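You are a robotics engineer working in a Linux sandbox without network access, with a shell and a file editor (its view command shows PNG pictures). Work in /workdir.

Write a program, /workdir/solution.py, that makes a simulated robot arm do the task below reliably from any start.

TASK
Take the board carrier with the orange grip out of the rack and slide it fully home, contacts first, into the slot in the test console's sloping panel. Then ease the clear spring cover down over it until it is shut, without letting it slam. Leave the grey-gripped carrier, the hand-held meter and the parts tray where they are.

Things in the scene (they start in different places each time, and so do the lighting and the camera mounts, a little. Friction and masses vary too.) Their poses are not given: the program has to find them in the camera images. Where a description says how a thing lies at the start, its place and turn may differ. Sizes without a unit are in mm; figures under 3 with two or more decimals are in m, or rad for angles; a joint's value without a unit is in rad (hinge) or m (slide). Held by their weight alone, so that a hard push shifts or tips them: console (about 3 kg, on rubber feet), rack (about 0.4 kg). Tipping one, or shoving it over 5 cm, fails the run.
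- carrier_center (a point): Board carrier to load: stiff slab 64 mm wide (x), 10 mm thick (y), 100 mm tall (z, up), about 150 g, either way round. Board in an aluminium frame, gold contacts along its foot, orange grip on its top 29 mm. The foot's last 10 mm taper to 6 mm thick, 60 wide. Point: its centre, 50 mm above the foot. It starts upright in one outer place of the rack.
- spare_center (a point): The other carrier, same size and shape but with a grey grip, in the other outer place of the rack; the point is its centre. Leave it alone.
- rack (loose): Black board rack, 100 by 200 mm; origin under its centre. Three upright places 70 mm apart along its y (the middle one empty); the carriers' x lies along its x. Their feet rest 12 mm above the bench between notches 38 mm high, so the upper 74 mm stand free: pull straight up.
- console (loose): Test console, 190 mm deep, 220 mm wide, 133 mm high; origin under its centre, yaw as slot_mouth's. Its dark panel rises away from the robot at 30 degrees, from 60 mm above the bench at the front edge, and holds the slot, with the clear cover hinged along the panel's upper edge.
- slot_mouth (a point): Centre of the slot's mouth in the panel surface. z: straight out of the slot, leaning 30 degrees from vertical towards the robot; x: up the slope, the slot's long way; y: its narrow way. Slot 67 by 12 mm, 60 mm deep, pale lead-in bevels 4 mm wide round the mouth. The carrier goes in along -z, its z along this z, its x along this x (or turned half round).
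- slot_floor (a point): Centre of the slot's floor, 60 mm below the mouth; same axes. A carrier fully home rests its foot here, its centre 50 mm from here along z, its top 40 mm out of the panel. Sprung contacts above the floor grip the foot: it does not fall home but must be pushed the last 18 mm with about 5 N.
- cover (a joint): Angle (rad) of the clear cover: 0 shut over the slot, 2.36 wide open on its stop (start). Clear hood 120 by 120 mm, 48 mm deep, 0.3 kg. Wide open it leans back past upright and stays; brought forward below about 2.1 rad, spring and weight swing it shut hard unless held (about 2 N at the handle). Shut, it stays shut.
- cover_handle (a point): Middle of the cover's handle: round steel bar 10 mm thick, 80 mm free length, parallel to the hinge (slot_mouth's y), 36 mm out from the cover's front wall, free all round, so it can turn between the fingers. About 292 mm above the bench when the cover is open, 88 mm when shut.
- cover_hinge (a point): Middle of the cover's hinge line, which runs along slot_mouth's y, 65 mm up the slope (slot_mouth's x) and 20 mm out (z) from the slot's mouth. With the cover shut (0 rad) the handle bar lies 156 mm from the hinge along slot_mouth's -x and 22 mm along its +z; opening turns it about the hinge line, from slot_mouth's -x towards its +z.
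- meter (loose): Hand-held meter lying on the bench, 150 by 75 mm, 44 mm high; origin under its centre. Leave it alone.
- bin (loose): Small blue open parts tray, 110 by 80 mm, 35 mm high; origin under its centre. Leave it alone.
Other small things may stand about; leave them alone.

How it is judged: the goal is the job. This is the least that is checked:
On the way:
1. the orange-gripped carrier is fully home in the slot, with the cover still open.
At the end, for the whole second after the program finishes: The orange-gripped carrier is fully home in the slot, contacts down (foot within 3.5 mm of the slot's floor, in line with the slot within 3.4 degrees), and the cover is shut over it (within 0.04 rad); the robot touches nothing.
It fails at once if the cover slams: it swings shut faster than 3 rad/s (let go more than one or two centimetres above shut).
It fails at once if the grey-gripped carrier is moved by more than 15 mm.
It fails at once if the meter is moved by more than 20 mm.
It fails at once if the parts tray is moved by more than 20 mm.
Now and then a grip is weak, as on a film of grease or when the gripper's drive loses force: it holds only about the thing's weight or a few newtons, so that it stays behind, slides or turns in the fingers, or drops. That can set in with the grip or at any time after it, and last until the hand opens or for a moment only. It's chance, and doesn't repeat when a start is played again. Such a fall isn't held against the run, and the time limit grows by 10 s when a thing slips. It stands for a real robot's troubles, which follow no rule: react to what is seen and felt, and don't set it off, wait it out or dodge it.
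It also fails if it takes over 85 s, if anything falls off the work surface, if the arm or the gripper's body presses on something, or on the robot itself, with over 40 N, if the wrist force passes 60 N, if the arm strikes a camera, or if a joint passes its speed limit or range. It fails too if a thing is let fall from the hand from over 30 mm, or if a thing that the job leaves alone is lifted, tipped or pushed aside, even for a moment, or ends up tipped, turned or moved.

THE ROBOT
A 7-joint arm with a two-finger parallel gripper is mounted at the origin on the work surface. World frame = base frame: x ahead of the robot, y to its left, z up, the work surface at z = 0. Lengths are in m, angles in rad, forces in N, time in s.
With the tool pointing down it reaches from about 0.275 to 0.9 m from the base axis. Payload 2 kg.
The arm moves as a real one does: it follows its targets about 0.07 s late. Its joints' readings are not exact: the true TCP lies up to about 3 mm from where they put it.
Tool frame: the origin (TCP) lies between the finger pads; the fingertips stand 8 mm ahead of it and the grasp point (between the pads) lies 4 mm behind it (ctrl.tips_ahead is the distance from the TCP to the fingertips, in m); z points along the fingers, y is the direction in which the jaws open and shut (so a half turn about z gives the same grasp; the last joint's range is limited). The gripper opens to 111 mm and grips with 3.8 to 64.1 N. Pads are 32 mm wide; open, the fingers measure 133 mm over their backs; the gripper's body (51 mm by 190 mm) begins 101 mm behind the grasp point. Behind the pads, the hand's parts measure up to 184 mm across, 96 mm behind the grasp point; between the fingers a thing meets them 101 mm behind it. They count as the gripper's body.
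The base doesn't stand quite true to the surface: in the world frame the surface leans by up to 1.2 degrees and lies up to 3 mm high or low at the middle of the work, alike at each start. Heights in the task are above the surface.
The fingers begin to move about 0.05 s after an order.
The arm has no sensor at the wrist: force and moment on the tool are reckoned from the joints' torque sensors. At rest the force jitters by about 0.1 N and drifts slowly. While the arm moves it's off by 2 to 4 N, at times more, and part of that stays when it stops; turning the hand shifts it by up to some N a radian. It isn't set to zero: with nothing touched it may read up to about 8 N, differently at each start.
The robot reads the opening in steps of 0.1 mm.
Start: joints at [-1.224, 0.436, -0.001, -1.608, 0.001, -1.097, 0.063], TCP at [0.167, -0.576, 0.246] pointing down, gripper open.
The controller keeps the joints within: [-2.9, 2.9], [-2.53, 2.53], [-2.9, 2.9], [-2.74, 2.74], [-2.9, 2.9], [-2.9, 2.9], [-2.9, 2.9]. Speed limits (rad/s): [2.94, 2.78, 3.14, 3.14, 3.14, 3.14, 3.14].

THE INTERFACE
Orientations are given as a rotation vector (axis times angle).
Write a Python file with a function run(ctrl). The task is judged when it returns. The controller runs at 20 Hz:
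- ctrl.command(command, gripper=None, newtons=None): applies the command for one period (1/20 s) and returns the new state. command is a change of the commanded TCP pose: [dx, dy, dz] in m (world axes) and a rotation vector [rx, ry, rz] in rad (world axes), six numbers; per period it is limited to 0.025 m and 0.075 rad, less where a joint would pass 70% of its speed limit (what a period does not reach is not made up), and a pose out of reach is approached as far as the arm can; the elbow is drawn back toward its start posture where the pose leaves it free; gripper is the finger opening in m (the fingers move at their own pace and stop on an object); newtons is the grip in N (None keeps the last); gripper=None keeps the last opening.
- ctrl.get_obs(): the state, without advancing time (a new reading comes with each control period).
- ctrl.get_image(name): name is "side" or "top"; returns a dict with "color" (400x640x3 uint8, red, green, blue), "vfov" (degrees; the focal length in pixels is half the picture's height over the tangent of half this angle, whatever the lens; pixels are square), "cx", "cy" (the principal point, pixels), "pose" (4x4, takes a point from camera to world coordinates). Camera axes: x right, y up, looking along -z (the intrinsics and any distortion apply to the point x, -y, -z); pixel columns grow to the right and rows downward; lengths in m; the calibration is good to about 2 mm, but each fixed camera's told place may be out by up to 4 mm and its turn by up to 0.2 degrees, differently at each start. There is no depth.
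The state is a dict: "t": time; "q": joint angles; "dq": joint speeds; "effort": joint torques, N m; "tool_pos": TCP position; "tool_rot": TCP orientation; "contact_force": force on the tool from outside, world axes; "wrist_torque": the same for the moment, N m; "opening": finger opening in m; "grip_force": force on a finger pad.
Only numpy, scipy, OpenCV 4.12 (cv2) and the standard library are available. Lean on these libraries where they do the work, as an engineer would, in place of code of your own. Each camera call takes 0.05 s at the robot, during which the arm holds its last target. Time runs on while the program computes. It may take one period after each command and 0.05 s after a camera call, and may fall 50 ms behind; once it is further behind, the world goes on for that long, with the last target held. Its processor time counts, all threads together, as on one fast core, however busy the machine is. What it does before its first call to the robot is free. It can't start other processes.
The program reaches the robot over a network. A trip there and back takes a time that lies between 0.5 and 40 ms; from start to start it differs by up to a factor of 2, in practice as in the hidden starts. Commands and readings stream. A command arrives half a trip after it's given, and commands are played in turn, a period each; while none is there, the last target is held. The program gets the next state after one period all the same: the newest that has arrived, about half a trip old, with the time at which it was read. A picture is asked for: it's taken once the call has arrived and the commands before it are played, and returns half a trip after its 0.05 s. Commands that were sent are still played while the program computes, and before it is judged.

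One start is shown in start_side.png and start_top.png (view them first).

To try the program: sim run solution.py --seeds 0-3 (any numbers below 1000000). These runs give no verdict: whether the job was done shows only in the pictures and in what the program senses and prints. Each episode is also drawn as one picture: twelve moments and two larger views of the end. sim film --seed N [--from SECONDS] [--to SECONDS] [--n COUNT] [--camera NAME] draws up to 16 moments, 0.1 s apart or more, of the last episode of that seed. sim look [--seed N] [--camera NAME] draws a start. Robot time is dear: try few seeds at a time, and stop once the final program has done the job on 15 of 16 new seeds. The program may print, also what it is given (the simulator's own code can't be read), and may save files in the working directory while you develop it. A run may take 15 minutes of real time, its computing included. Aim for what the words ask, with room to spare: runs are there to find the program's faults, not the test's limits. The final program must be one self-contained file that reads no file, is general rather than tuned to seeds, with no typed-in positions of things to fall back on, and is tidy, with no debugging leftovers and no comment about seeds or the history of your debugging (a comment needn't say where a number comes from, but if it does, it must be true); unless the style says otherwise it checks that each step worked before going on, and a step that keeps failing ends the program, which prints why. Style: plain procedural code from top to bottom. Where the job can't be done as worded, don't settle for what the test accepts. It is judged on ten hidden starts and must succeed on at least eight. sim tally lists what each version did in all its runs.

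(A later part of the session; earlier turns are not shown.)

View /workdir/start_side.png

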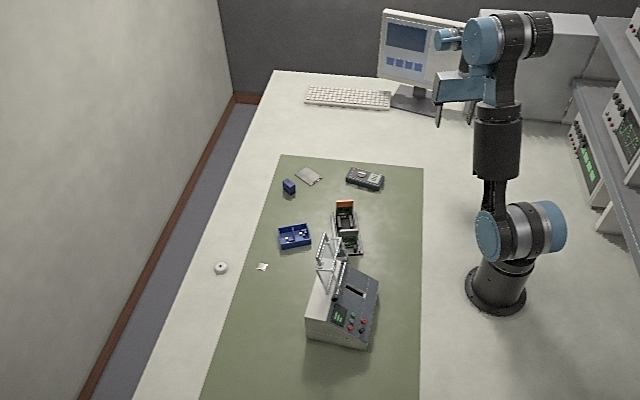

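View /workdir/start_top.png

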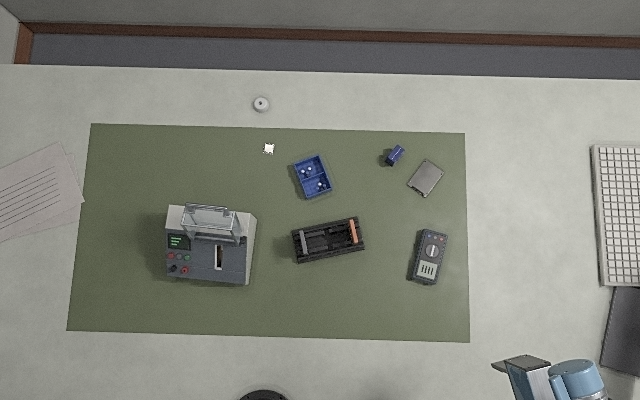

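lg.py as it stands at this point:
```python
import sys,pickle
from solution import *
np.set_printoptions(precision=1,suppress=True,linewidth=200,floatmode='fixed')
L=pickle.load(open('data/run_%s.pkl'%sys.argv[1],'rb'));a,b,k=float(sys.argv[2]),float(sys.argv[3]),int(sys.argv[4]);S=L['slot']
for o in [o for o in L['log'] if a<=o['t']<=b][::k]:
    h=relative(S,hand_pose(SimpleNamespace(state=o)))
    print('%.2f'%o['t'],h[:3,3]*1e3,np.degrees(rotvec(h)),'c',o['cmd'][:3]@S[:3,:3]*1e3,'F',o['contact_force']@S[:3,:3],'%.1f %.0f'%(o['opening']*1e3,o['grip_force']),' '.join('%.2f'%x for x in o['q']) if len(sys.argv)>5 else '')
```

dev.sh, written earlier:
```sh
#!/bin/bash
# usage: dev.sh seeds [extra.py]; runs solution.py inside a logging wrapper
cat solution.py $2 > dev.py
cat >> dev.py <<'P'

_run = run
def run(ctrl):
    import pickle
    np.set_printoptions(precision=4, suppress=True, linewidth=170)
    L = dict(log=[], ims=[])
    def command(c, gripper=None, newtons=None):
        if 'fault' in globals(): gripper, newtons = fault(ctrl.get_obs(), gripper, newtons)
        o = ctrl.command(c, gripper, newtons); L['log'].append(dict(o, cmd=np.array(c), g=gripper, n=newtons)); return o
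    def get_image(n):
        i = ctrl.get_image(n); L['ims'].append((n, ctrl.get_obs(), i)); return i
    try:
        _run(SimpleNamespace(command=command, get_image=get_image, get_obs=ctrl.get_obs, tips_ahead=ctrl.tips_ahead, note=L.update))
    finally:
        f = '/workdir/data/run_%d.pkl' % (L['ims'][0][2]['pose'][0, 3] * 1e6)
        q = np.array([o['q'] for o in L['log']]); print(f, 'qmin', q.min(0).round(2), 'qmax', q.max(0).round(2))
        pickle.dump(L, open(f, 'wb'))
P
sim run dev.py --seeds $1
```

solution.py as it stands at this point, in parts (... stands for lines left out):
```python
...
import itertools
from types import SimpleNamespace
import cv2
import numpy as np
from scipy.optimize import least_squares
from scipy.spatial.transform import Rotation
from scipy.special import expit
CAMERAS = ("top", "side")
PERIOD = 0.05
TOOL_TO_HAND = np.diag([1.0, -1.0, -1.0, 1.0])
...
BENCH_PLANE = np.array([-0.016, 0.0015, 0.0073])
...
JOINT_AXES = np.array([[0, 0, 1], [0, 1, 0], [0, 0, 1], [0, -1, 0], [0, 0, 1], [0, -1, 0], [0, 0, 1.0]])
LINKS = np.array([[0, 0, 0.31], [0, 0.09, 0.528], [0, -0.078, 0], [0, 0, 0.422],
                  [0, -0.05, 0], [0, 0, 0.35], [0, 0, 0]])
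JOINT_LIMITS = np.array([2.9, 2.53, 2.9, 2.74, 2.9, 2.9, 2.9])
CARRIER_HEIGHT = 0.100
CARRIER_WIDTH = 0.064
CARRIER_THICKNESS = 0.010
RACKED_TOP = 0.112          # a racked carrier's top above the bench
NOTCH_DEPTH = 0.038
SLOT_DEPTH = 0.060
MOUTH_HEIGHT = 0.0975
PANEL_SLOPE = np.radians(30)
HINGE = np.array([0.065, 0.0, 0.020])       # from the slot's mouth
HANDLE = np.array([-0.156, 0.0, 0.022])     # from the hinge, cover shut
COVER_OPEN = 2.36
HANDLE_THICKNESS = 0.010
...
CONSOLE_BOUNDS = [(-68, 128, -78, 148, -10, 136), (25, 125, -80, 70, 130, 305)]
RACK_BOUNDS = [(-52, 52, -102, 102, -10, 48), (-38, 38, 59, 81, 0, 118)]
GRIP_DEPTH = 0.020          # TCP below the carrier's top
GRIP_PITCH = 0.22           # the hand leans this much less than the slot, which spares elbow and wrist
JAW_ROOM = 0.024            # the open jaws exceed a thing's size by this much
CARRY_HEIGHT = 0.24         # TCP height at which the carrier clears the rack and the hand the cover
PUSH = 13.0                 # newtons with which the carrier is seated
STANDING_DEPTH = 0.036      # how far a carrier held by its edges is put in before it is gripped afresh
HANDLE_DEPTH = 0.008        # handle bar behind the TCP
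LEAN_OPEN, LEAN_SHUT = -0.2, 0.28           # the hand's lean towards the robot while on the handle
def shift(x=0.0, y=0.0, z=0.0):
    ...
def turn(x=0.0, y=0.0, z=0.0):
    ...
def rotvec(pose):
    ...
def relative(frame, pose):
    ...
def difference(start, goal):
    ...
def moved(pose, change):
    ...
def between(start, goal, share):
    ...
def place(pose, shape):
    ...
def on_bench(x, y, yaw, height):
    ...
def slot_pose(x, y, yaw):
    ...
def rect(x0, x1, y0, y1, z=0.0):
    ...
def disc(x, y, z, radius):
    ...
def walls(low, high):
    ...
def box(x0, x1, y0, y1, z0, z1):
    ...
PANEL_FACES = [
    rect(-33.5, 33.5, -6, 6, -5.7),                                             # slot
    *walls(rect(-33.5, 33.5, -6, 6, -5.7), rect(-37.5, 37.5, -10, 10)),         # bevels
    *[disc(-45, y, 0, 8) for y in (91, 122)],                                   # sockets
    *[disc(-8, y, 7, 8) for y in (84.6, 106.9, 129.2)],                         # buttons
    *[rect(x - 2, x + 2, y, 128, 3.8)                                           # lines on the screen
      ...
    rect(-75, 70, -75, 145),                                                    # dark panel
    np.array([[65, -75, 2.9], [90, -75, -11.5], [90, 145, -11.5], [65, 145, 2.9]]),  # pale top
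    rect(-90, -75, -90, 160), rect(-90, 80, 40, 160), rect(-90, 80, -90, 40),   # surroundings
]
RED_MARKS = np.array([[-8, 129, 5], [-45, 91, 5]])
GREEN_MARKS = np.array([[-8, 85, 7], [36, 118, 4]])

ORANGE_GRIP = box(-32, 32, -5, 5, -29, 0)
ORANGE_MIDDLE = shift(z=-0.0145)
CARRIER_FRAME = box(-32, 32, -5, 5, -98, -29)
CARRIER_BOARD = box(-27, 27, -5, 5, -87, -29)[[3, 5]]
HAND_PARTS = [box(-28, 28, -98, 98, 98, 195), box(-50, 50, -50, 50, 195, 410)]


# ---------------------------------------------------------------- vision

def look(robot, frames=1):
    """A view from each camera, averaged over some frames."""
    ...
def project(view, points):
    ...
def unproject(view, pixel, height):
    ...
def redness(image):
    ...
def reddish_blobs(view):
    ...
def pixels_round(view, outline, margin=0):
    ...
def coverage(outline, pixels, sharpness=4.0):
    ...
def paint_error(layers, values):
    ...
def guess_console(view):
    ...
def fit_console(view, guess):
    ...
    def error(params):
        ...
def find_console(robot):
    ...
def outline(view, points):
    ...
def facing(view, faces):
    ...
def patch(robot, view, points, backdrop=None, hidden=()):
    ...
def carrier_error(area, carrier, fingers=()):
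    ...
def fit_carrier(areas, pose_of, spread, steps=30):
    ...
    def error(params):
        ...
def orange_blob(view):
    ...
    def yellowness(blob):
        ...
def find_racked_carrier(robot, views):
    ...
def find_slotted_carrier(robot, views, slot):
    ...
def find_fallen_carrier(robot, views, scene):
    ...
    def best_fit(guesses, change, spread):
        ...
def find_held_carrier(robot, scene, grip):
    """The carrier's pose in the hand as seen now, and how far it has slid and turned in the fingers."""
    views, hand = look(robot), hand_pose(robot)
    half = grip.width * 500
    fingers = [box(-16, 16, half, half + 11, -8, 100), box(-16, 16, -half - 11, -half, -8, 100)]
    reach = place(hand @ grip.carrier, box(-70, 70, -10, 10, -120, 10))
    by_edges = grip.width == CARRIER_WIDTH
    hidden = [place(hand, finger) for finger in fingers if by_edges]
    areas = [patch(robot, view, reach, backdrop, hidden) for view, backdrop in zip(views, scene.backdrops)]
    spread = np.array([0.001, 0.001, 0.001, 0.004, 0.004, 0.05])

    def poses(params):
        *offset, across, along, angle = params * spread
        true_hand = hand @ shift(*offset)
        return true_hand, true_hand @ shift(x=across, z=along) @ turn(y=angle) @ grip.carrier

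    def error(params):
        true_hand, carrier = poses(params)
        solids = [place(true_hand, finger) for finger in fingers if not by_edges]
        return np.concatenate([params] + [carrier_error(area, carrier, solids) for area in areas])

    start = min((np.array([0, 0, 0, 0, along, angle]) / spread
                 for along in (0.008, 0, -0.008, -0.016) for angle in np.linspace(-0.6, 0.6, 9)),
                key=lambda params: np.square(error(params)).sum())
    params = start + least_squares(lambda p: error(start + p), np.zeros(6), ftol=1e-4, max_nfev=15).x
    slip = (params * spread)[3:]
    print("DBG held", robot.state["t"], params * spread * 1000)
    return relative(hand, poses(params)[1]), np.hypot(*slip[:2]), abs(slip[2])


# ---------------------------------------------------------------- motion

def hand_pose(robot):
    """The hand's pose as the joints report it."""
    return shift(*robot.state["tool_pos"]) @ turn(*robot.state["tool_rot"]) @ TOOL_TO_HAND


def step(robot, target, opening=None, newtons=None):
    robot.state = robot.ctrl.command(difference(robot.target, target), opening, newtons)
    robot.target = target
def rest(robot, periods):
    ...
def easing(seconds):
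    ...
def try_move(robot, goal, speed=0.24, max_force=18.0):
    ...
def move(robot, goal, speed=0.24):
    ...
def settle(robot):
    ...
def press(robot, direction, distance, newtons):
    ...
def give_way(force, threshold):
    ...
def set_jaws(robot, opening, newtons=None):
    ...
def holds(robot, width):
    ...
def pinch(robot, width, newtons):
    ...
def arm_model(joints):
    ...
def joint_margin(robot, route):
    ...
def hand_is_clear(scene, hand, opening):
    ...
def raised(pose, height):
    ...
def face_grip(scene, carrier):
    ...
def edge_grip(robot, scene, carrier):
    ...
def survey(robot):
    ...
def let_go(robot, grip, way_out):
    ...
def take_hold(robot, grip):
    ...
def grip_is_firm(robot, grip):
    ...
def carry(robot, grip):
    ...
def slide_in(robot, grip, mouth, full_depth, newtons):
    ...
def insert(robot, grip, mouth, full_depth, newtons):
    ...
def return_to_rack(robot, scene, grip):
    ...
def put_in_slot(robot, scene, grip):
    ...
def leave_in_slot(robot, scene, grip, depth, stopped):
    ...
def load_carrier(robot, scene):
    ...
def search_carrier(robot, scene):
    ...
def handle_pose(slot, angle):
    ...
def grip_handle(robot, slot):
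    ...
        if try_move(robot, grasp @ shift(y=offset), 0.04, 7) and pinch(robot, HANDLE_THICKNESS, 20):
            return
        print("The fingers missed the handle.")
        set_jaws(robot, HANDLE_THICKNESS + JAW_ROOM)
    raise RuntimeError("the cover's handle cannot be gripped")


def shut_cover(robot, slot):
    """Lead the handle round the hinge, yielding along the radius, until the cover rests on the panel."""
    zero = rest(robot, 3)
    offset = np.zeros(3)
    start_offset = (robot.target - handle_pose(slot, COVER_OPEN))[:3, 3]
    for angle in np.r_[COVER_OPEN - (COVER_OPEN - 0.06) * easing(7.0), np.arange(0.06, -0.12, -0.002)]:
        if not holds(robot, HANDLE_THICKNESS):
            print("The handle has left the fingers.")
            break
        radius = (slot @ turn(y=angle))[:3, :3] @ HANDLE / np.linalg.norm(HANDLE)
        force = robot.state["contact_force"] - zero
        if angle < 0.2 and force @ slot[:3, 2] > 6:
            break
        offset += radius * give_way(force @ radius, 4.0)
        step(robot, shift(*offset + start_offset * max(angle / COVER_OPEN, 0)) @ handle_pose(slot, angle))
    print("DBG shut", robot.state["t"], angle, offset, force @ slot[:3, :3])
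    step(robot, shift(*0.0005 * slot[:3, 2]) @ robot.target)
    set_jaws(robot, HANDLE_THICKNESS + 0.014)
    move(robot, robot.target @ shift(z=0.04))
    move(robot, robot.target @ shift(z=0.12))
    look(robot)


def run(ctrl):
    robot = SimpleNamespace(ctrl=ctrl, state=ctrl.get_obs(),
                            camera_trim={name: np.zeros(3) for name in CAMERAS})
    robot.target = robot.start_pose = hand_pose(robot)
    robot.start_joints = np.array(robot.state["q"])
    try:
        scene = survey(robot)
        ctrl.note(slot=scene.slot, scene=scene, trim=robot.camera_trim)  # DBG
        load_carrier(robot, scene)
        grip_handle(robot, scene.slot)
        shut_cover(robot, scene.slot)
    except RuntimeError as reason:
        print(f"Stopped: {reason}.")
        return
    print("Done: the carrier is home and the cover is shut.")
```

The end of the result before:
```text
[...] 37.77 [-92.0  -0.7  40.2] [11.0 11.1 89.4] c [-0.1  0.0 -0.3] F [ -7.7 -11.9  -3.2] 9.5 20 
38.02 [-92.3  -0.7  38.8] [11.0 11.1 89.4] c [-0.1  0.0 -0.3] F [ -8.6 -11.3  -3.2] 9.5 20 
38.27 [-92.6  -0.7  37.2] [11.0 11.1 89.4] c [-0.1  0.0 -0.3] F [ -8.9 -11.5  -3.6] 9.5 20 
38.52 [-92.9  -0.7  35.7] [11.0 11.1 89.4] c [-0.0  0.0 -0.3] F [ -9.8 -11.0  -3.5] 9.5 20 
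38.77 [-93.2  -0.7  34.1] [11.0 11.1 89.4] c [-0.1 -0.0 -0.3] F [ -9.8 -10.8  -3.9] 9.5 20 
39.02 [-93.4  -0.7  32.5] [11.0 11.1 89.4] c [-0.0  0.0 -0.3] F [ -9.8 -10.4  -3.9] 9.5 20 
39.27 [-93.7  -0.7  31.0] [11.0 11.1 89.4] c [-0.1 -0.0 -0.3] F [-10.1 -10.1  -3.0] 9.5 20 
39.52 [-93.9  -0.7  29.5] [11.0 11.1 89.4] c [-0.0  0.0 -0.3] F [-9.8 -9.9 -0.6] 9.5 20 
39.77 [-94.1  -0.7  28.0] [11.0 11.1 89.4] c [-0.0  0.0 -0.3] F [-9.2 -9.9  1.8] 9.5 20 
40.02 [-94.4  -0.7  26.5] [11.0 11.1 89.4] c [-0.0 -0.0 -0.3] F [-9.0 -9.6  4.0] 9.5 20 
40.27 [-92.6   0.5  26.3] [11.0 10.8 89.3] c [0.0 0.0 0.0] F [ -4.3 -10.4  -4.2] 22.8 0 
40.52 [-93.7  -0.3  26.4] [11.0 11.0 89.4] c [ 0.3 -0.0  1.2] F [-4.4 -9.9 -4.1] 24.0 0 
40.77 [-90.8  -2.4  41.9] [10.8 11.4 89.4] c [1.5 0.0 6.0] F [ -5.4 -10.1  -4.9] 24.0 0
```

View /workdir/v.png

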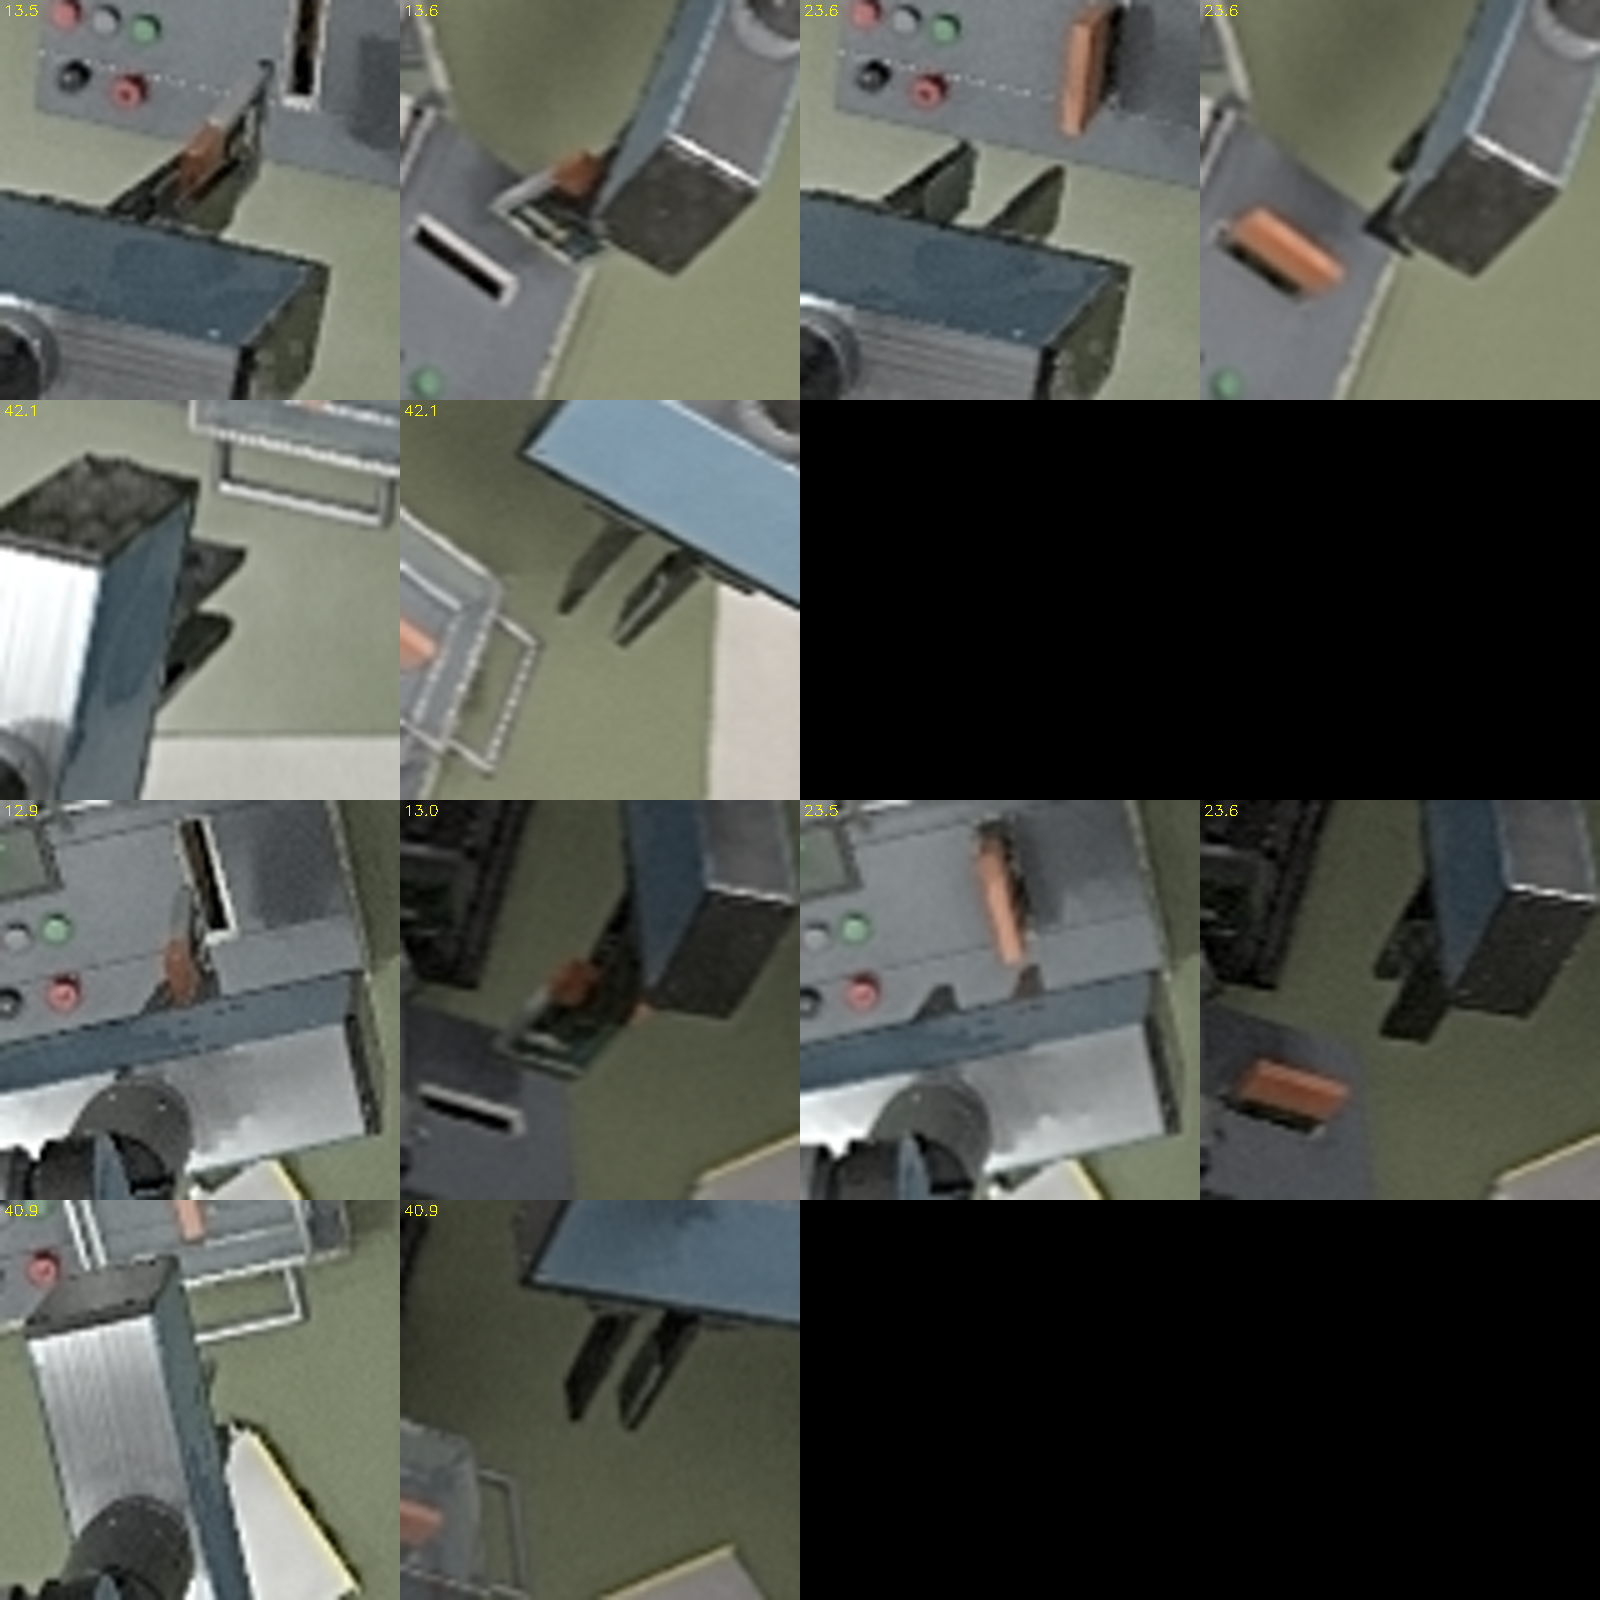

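```bash
cd /workdir; python3 - <<'E'
s=open('solution.py').read()
s=s.replace('''

# ---------------------------------------------------------------- motion
''','''

def cover_looks_shut(robot, scene):
    """Whether the handle, with its two posts, is seen where the shut cover has it."""
    def handle_at(angle):
        return scene.slot @ shift(*HINGE) @ turn(y=angle) @ shift(*HANDLE)

    def cost(solids):
        total = 0.0
        for area in areas:
            layers = [coverage(face, area.pixels) for solid in solids for face in facing(area.view, solid)]
            bare = np.clip(1 - np.sum(layers, axis=0), 0, 1)
            total += np.square(paint_error(layers + [bare * area.backdrop], area.grey)).sum()
        return total

    reach = place(handle_at(0), box(-12, 15, -55, 55, -15, 25))
    areas = [patch(robot, view, reach, backdrop) for view, backdrop in zip(look(robot), scene.backdrops)]
    least, angle = min((cost([place(handle_at(angle), part) for part in HANDLE_PARTS]), angle)
                       for angle in np.arange(-0.1, 0.2, 0.01))
    print("DBG cover", angle, least / cost([]))
    return abs(angle) < 0.035 and least < 0.8 * cost([])


# ---------------------------------------------------------------- motion
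''').replace('''HAND_PARTS = [''','''HANDLE_PARTS = [box(-4, 4, -48, 48, -4, 4), box(4, 36, 40, 48, -4, 4), box(4, 36, -48, -40, -4, 4)]
HAND_PARTS = [''')
a=s.index('def shut_cover');b=s.index('def run(')
s=s[:a]+'''def lower_cover(robot, slot):
    """Lead the handle round the hinge, yielding along the radius, until the cover rests on the panel."""
    zero = rest(robot, 3)
    gripped_at = (robot.target - handle_pose(slot, COVER_OPEN))[:3, 3]
    yielded, hanging = np.zeros(3), 0.0
    ajar = 0.06
    for angle in np.r_[COVER_OPEN - (COVER_OPEN - ajar) * easing(6.0), np.arange(ajar, -0.09, -0.003)]:
        if not holds(robot, HANDLE_THICKNESS):
            print("The handle has left the fingers.")
            break
        force = robot.state["contact_force"] - zero
        if angle >= ajar:
            hanging = force @ slot[:3, 2]
        elif force @ slot[:3, 2] > hanging + 5:
            break
        radius = (slot @ turn(y=angle))[:3, :3] @ HANDLE / np.linalg.norm(HANDLE)
        yielded += radius * give_way(force @ radius, 4.0)
        step(robot, shift(*yielded + gripped_at * angle / COVER_OPEN) @ handle_pose(slot, angle))
    print("DBG shut", robot.state["t"], angle, yielded, force @ slot[:3, :3])


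def shut_cover(robot, scene):
    for _ in range(3):
        grip_handle(robot, scene.slot)
        lower_cover(robot, scene.slot)
        set_jaws(robot, HANDLE_THICKNESS + 0.014)
        move(robot, robot.target @ shift(z=0.16), 0.12)
        if cover_looks_shut(robot, scene):
            return
        print("The cover is not shut yet.")
    raise RuntimeError("the cover could not be shut")


'''+s[b:]
s=s.replace('''        grip_handle(robot, scene.slot)
        shut_cover(robot, scene.slot)
''','''        shut_cover(robot, scene)
''')
open('solution.py','w').write(s)
E
cat > rp.py <<'E'
import pickle,glob,sys,solution as S
from solution import *
np.set_printoptions(precision=4,suppress=True,linewidth=170)
def stages(f):
    L=pickle.load(open(f,'rb'));I=L['ims'][8:]
    for a,b in zip(I[::2],I[1::2]):
        d={'top':a[2],'side':b[2]}
        yield SimpleNamespace(ctrl=SimpleNamespace(get_image=d.get,tips_ahead=.008),state=a[1],camera_trim=L['trim']),L['scene']
def kind(r,sc):
    o=r.state['opening'];return 'held' if o<.012 else 'cover' if o<.026 else 'slot' if np.linalg.norm(r.state['tool_pos']-sc.slot[:3,3])<.2 and o<.04 else 'other'
if __name__=='__main__':
  for f in sorted(glob.glob('data/run_*')):
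    for r,sc in stages(f):
        k=kind(r,sc)
        if k not in sys.argv: continue
        print(f[9:15],end=' ')
        if k=='held': find_held_carrier(r,sc,face_grip(sc,sc.racked))
        if k=='cover': cover_looks_shut(r,sc)
        if k=='slot': find_slotted_carrier(r,look(r),sc.slot)
  print(abs(arm_model(r.state['q'])[0]-hand_pose(r)).max())
E
python3 rp.py held cover slot
```

```text
405162 DBG held 12.9417 [-5.0818  1.541   0.7491  7.2031  1.9134 31.6645]
405162 DBG slotted [-0.0003  0.0005  0.0426] 0.9282232276852271
405162 DBG cover 0.11999999999999988 0.704532455434515
419836 DBG held 13.5167 [-1.4281 -0.7142  0.9542  3.2631  0.252  12.8063]
419836 DBG slotted [0.0004 0.0003 0.0421] 0.9188221820657259
419836 DBG cover 0.059999999999999915 0.8809183792373129
0.0005205373625006837
```

```bash
cd /workdir; cat > ov.py <<'E'
from rp import *
T=[]
def tile(v,c,solids,n=56,k=7):
    u=np.round(project(v,c)).astype(int)-n//2;im=v.image[u[1]:u[1]+n,u[0]:u[0]+n,::-1];im=np.clip(im*110/im.mean(),0,255).astype('u1')
    im=cv2.resize(im,(n*k,n*k),interpolation=cv2.INTER_CUBIC)
    for s in solids:
        for f in facing(v,s): cv2.polylines(im,[((f-u+.5)*k).astype('i4')],True,(0,255,255),1)
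    T.append(im)
def save():
    global T
    T+=[0*T[0]]*(-len(T)%4);cv2.imwrite('v.png',np.vstack([np.hstack(T[i:i+4]) for i in range(0,len(T),4)]))
if __name__=='__main__':
  for f in sys.argv[1:]:
    for r,sc in stages('data/run_%s.pkl'%f):
        k=kind(r,sc);h=hand_pose(r);F=[place(h,box(-16,16,s*r.state['opening']*500+min(0,11*s),s*r.state['opening']*500+max(0,11*s),-8,100)) for s in(-1,1)]
        if k=='cover': P=sc.slot@shift(*HINGE+HANDLE);so=[place(P,p) for p in HANDLE_PARTS]
        elif k=='slot': P=sc.slot@shift(z=.04);so=[place(P,ORANGE_GRIP)]+F;P=P@shift(z=.04)
        elif k=='held': P=h@find_held_carrier(r,sc,face_grip(sc,sc.racked))[0];so=[place(P,ORANGE_GRIP),place(P,CARRIER_FRAME)]
        else: continue
        for v in look(r): tile(v,P[:3,3],so)
  save()
E
python3 ov.py 405162 419836
```

View /workdir/v.png

```text
DBG held 12.9417 [-5.0818  1.541   0.7491  7.2031  1.9134 31.6645]
DBG held 13.5167 [-1.4281 -0.7142  0.9542  3.2631  0.252  12.8063]
```

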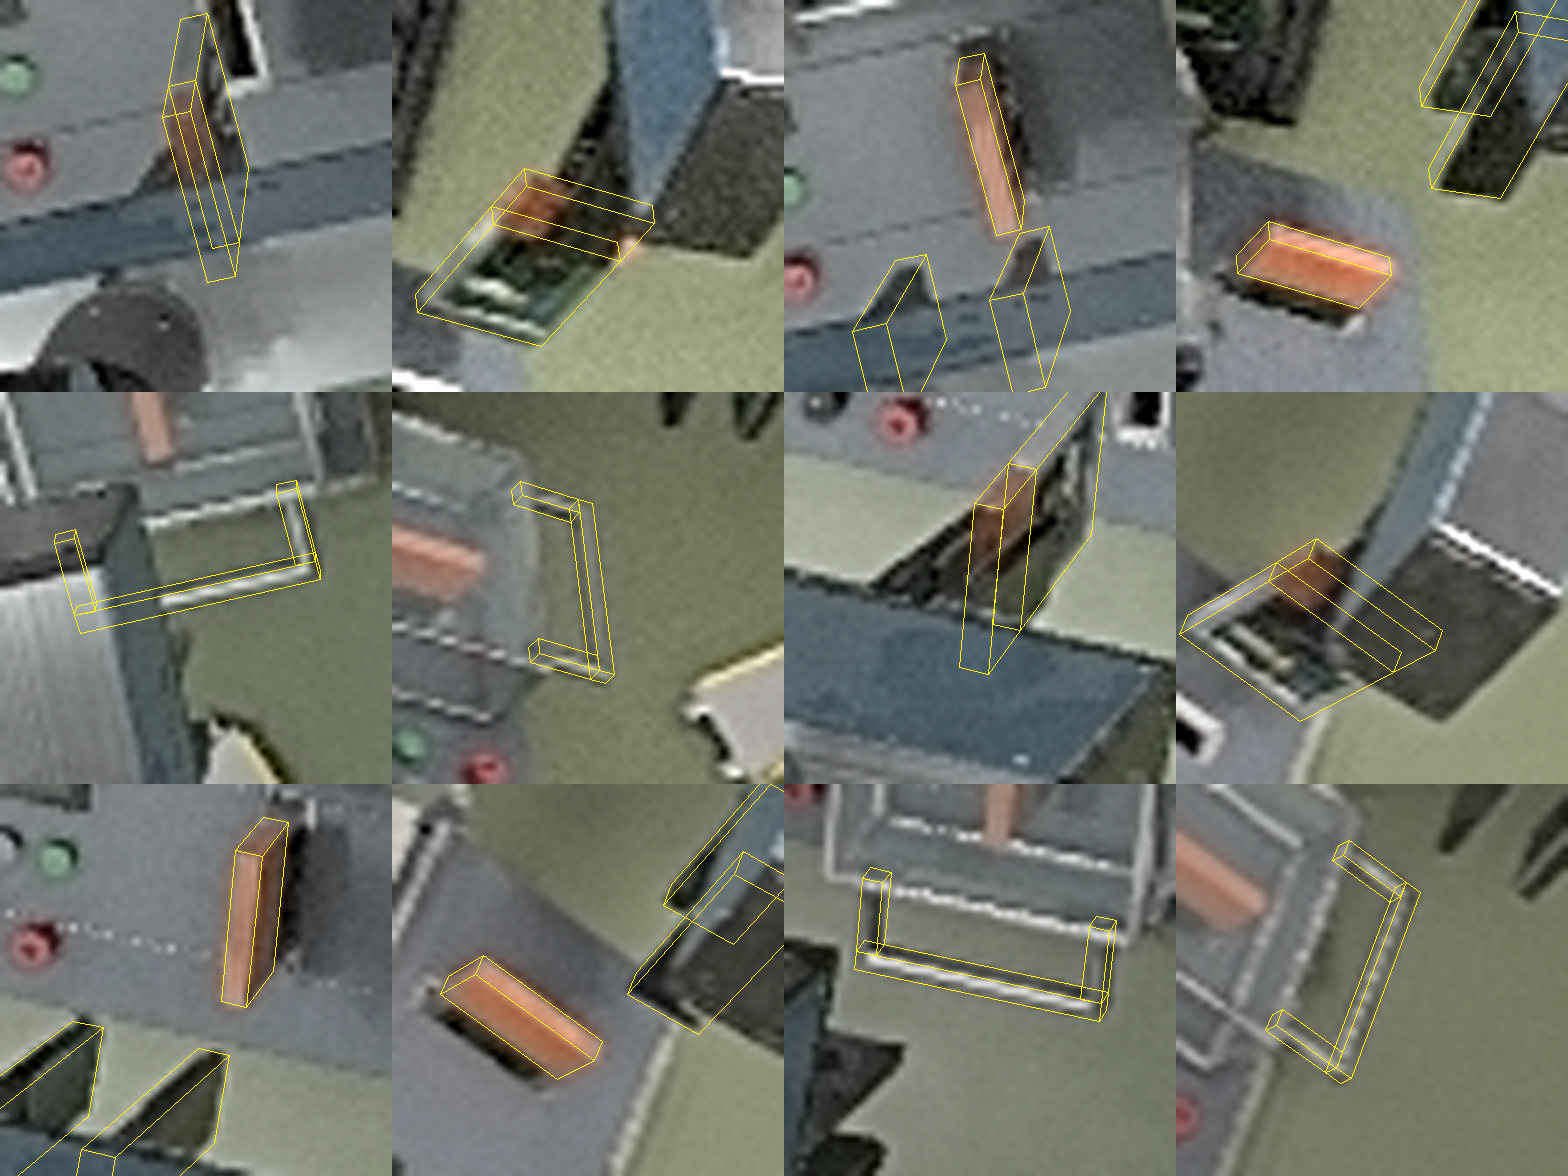

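```bash
cd /workdir; python3 - <<'E'
s=open('solution.py').read()
s=s.replace('''    areas = [patch(robot, view, reach, backdrop) for view, backdrop in zip(look(robot), scene.backdrops)]
''','''    hood = place(scene.slot, box(-66, 65, -80, 150, -40, 55))
    areas = [patch(robot, view, reach, backdrop, [hood]) for view, backdrop in zip(look(robot), scene.backdrops)]
''')
s=s.replace('''    fingers = [box(-16, 16, half, half + 11, -8, 100), box(-16, 16, -half - 11, -half, -8, 100)]
''','''    fingers = [(FINGER + [0, half, 0]) * [1, side, 1] for side in (1, -1)]
''').replace('''HAND_PARTS = [''','''FINGER = np.array([rect(-16, 16, 0, 7, -8), rect(-16, 16, 0, 16, 100)])
HAND_PARTS = [''')
s=s.replace('ORANGE_GRIP = box(-32, 32, -5, 5, -29, 0)','ORANGE_GRIP = box(-32, 32, -5, 5, -26, 1)       # as it appears: the dark board dims its lower edge')
s=s.replace('-98, -29)','-98, -26)').replace('-87, -29)','-87, -26)')
open('solution.py','w').write(s)
E
python3 rp.py held cover slot && for s in 79 7 48 16; do ./dev.sh $s | grep -v settle; done
```

```text
405162 DBG held 12.9417 [-4.9915  1.6482 -0.124   7.6026  0.5135 28.7028]
405162 DBG slotted [-0.0004  0.0006  0.0404] 0.9234561357999661
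405162 DBG cover 0.11999999999999988 0.4973128396075337
419836 DBG held 13.5167 [-1.2016 -0.5266 -0.3986  3.6654 -0.7865 12.6256]
419836 DBG slotted [0.0004 0.0004 0.0403] 0.9147563536021639
419836 DBG cover 0.059999999999999915 0.7861267021281867
0.0005205373625006837
seed 79: stopped at 4.26 s: the arm or the gripper's body pressed on something with over 40 N (gripper body/arm wrist3 on cover_c1) (4.26 s, 0.49 s of it while the program computed)
  peaks (forces smoothed over 0.04 s; joint_speed as a share of its limit): {'wrist_N': 39.47, 'joint_speed': 0.24}
  printed:
    DBG console [ 0.4499  0.1005 -0.2026] [ 0.0058 -0.0089  0.0017] 0.8398633146267724 0.7169366705425926
    /workdir/data/run_421093.pkl qmin [-1.22  0.23 -0.   -1.93 -0.16 -1.26 -0.13] qmax [-0.21  0.44  0.36 -1.61  0.   -1.08  0.06]
seed 79 drawn, picture: /workdir/pics/film_17_79.png
1 run
seed 7: ran (40.48 s, 0.93 s of it while the program computed)
  peaks (forces smoothed over 0.04 s; joint_speed as a share of its limit): {'wrist_N': 16.32, 'joint_speed': 0.61}
  printed:
    DBG console [ 0.4402  0.0913 -0.1168] [ 0.0029  0.002  -0.0007] 0.8165037120507725 0.7825821806551773
    DBG pinched 7.3583 0.009882 [-0.1207  1.0874 -0.0483]
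    DBG firm True [-0.      0.     -0.0003]
    DBG held 12.9083 [-3.4467 -3.5069  0.054   4.1032 -0.2218 14.7534]
    DBG slid 21.625 0.06096435367774503 True [ 0.6671  1.0651 13.0347] [-0.0007 -0.0003]
    DBG slotted [0.0007 0.0001 0.04  ] 0.9113149582834857
    DBG pinched 30.1417 0.009516 [ 0.6704  0.0071 -0.1579]
    DBG shut 37.2917 0.002999999999999947 [ 0.0018 -0.0002  0.0003] [ 4.6079 -3.1491  3.0066]
    DBG cover 0.029999999999999943 0.34602218460175815
    Done: the carrier is home and the cover is shut.
    /workdir/data/run_402201.pkl qmin [-1.22 -0.16 -0.59 -2.56 -0.6  -1.51 -1.31] qmax [ 1.27  0.68  0.32 -1.38  0.17 -0.07  0.93]
seed 7 drawn, picture: /workdir/pics/film_18_7.png
1 run
seed 48: ran (41.27 s, 0.94 s of it while the program computed)
  peaks (forces smoothed over 0.04 s; joint_speed as a share of its limit): {'wrist_N': 13.33, 'joint_speed': 0.52}
  printed:
    DBG console [0.4606 0.1501 0.0864] [-0.0028  0.0047  0.0094] 0.7660793620452373 0.8273273373852751
    DBG pinched 8.1167 0.009882 [ 0.4178  0.6498 -1.4876]
    DBG firm True [-0.      0.     -0.0003]
    DBG held 13.1167 [-2.1741 -3.8937 -0.5703  4.8313  1.6295 81.4134]
    DBG slid 20.975 0.056998245329120144 True [-0.2044  0.099  12.7209] [-0.0012  0.0001]
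    DBG slotted [-0.0015  0.0007  0.0424] 0.932446027728857
    DBG pinch 1.9993532970756822 0.002078
    DBG pinched 29.9 0.009516 [-0.6394  0.1441 -0.6415]
    DBG shut 38.05 -0.057000000000000106 [0.0003 0.     0.0001] [-2.0177  4.635   5.9309]
    DBG cover 0.029999999999999943 0.5247369847331578
    Done: the carrier is home and the cover is shut.
    /workdir/data/run_422322.pkl qmin [-1.22 -0.05 -0.58 -2.48 -0.52 -1.55 -1.35] qmax [ 1.26  0.59  0.37 -1.29  0.17 -0.07  0.93]
seed 48 drawn, picture: /workdir/pics/film_19_48.png
1 run
seed 16: ran (56.28 s, 0.83 s of it while the program computed)
  peaks (forces smoothed over 0.04 s; joint_speed as a share of its limit): {'wrist_N': 13.73, 'joint_speed': 0.6}
  printed:
    DBG console [ 0.4502  0.1634 -0.0682] [ 0.0057 -0.0018  0.0064] 0.8809175736551123 0.8574465785342065
    DBG pinch 2.1978940842601635 0.0011019999999999988
    DBG pinched 7.8 0.009882 [-0.1329 -0.0039 -0.0484]
    DBG firm True [-0.      0.     -0.0007]
    DBG held 13.95 [-3.2038 -6.1958 -0.2576  8.0373  2.1442 42.9916]
    DBG slid 22.525 0.05907771482920015 True [-0.2392  0.693   9.4916] [ 0.0003 -0.0002]
    DBG slotted [0.0003 0.0005 0.0409] 0.9075084148339878
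    DBG pinched 31.05 0.009516 [-1.6196 -0.6349 -0.4212]
    DBG shut 38.5 -0.015000000000000069 [ 0.0009 -0.0001  0.    ] [-1.3566 -1.1442  4.4747]
    DBG cover 0.059999999999999915 0.7187675797796689
    The cover is not shut yet.
    DBG pinched 45.825 0.000488 [-0.0604  0.0109 -0.012 ]
    The fingers missed the handle.
    DBG pinched 50.175 0.000488 [-0.2683  0.1537 -0.2037]
    The fingers missed the handle.
    DBG pinched 54.525 0.000488 [-0.3637 -0.0632 -0.1633]
    The fingers missed the handle.
    Stopped: the cover's handle cannot be gripped.
    /workdir/data/run_416515.pkl qmin [-1.22 -0.15 -0.54 -2.46 -0.5  -1.54 -1.3 ] qmax [ 1.34  0.86  0.34 -1.14  0.19 -0.13  1.07]
seed 16 drawn, picture: /workdir/pics/film_20_16.png
1 run
```

View /workdir/pics/film_17_79.png

```bash
cd /workdir; python3 lg.py 421093 3.3 5 2; python3 ov.py 422322 416515 402201; python3 -c "
from rp import *
L=pickle.load(open('data/run_421093.pkl','rb'));sc=L['scene'];print(relative(sc.console,sc.racked));h=relative(sc.console,hand_pose(SimpleNamespace(state=L['log'][-1])));print(h,place(h,rect(-25.5,25.5,-95,95,105)))"
```

View /workdir/v.png

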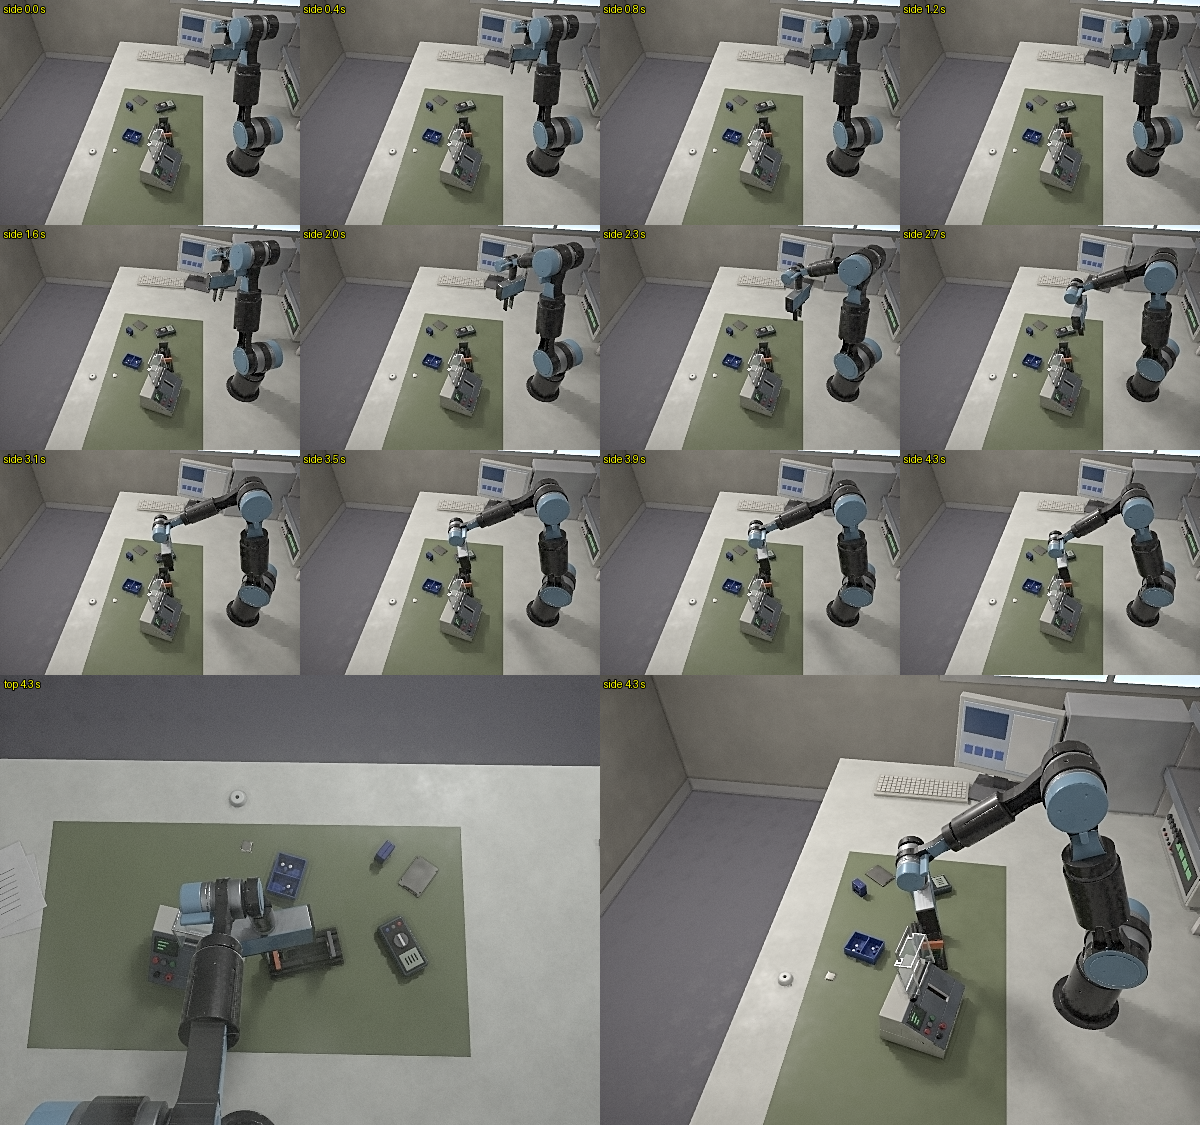

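```text
3.31 [ 124.8 -164.6   94.5] [ 3.7 41.6 24.2] c [ 0.7  2.2 -0.4] F [-5.2  0.1  0.4] 34.0 0 
3.41 [ 126.3 -162.3   93.3] [ 3.7 41.8 24.8] c [ 0.2  0.8 -0.1] F [-4.9 -0.7  0.8] 34.0 0 
3.51 [ 126.7 -162.0   93.0] [ 3.7 41.8 24.9] c [ 0.0  0.0 -0.0] F [-5.1 -0.7  0.9] 34.0 0 
3.61 [ 126.7 -162.3   93.1] [ 3.8 41.8 24.8] c [-0.1  0.0 -0.1] F [-5.1 -0.9  1.2] 34.0 0 
3.71 [ 126.4 -162.4   93.0] [ 3.7 41.9 24.8] c [-1.0  0.0 -1.9] F [-4.7 -0.7  1.6] 34.0 0 
3.81 [ 125.7 -161.9   89.0] [ 3.7 41.7 24.8] c [-2.6  0.0 -4.7] F [-3.6 -0.7  1.6] 34.0 0 
3.91 [ 120.7 -161.4   79.3] [ 3.8 41.6 24.8] c [-4.0  0.0 -7.2] F [-3.5 -1.4  1.1] 34.0 0 
4.01 [ 111.5 -160.8   64.5] [ 3.9 41.7 24.8] c [-4.8  0.0 -8.7] F [-3.8  0.2  0.6] 34.0 0 
4.11 [ 101.2 -160.8   46.8] [ 3.9 41.8 24.8] c [-4.8  0.0 -8.7] F [-4.5 -0.7  0.0] 34.0 0 
4.21 [  90.9 -160.8   29.2] [ 3.9 41.9 24.8] c [-4.0  0.0 -7.2] F [-4.8 -1.9  0.0] 34.0 0 
DBG held 13.175 [-2.1471 -4.289  -0.6189  4.8344  1.6347 82.8015]
DBG held 14.0167 [-2.9922 -6.6052 -0.2555  8.0546  2.1167 41.8892]
DBG held 12.9667 [-3.2579 -3.6527  0.0505  4.1448 -0.3169 13.9491]
[[ 0.9094 -0.416   0.      0.0648]
 [ 0.416   0.9094  0.     -0.1607]
 [ 0.     -0.      1.      0.112 ]
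 [ 0.      0.      0.      1.    ]]
[[ 0.8876 -0.4155  0.1987  0.0641]
 [ 0.4059  0.9096  0.0888 -0.1608]
 [-0.2176  0.0019  0.976   0.1683]
 [ 0.      0.      0.      1.    ]] [[ 0.1018 -0.2482  0.2761]
 [ 0.147  -0.2275  0.265 ]
 [ 0.0681 -0.0547  0.2654]
 [ 0.0228 -0.0754  0.2765]]
```

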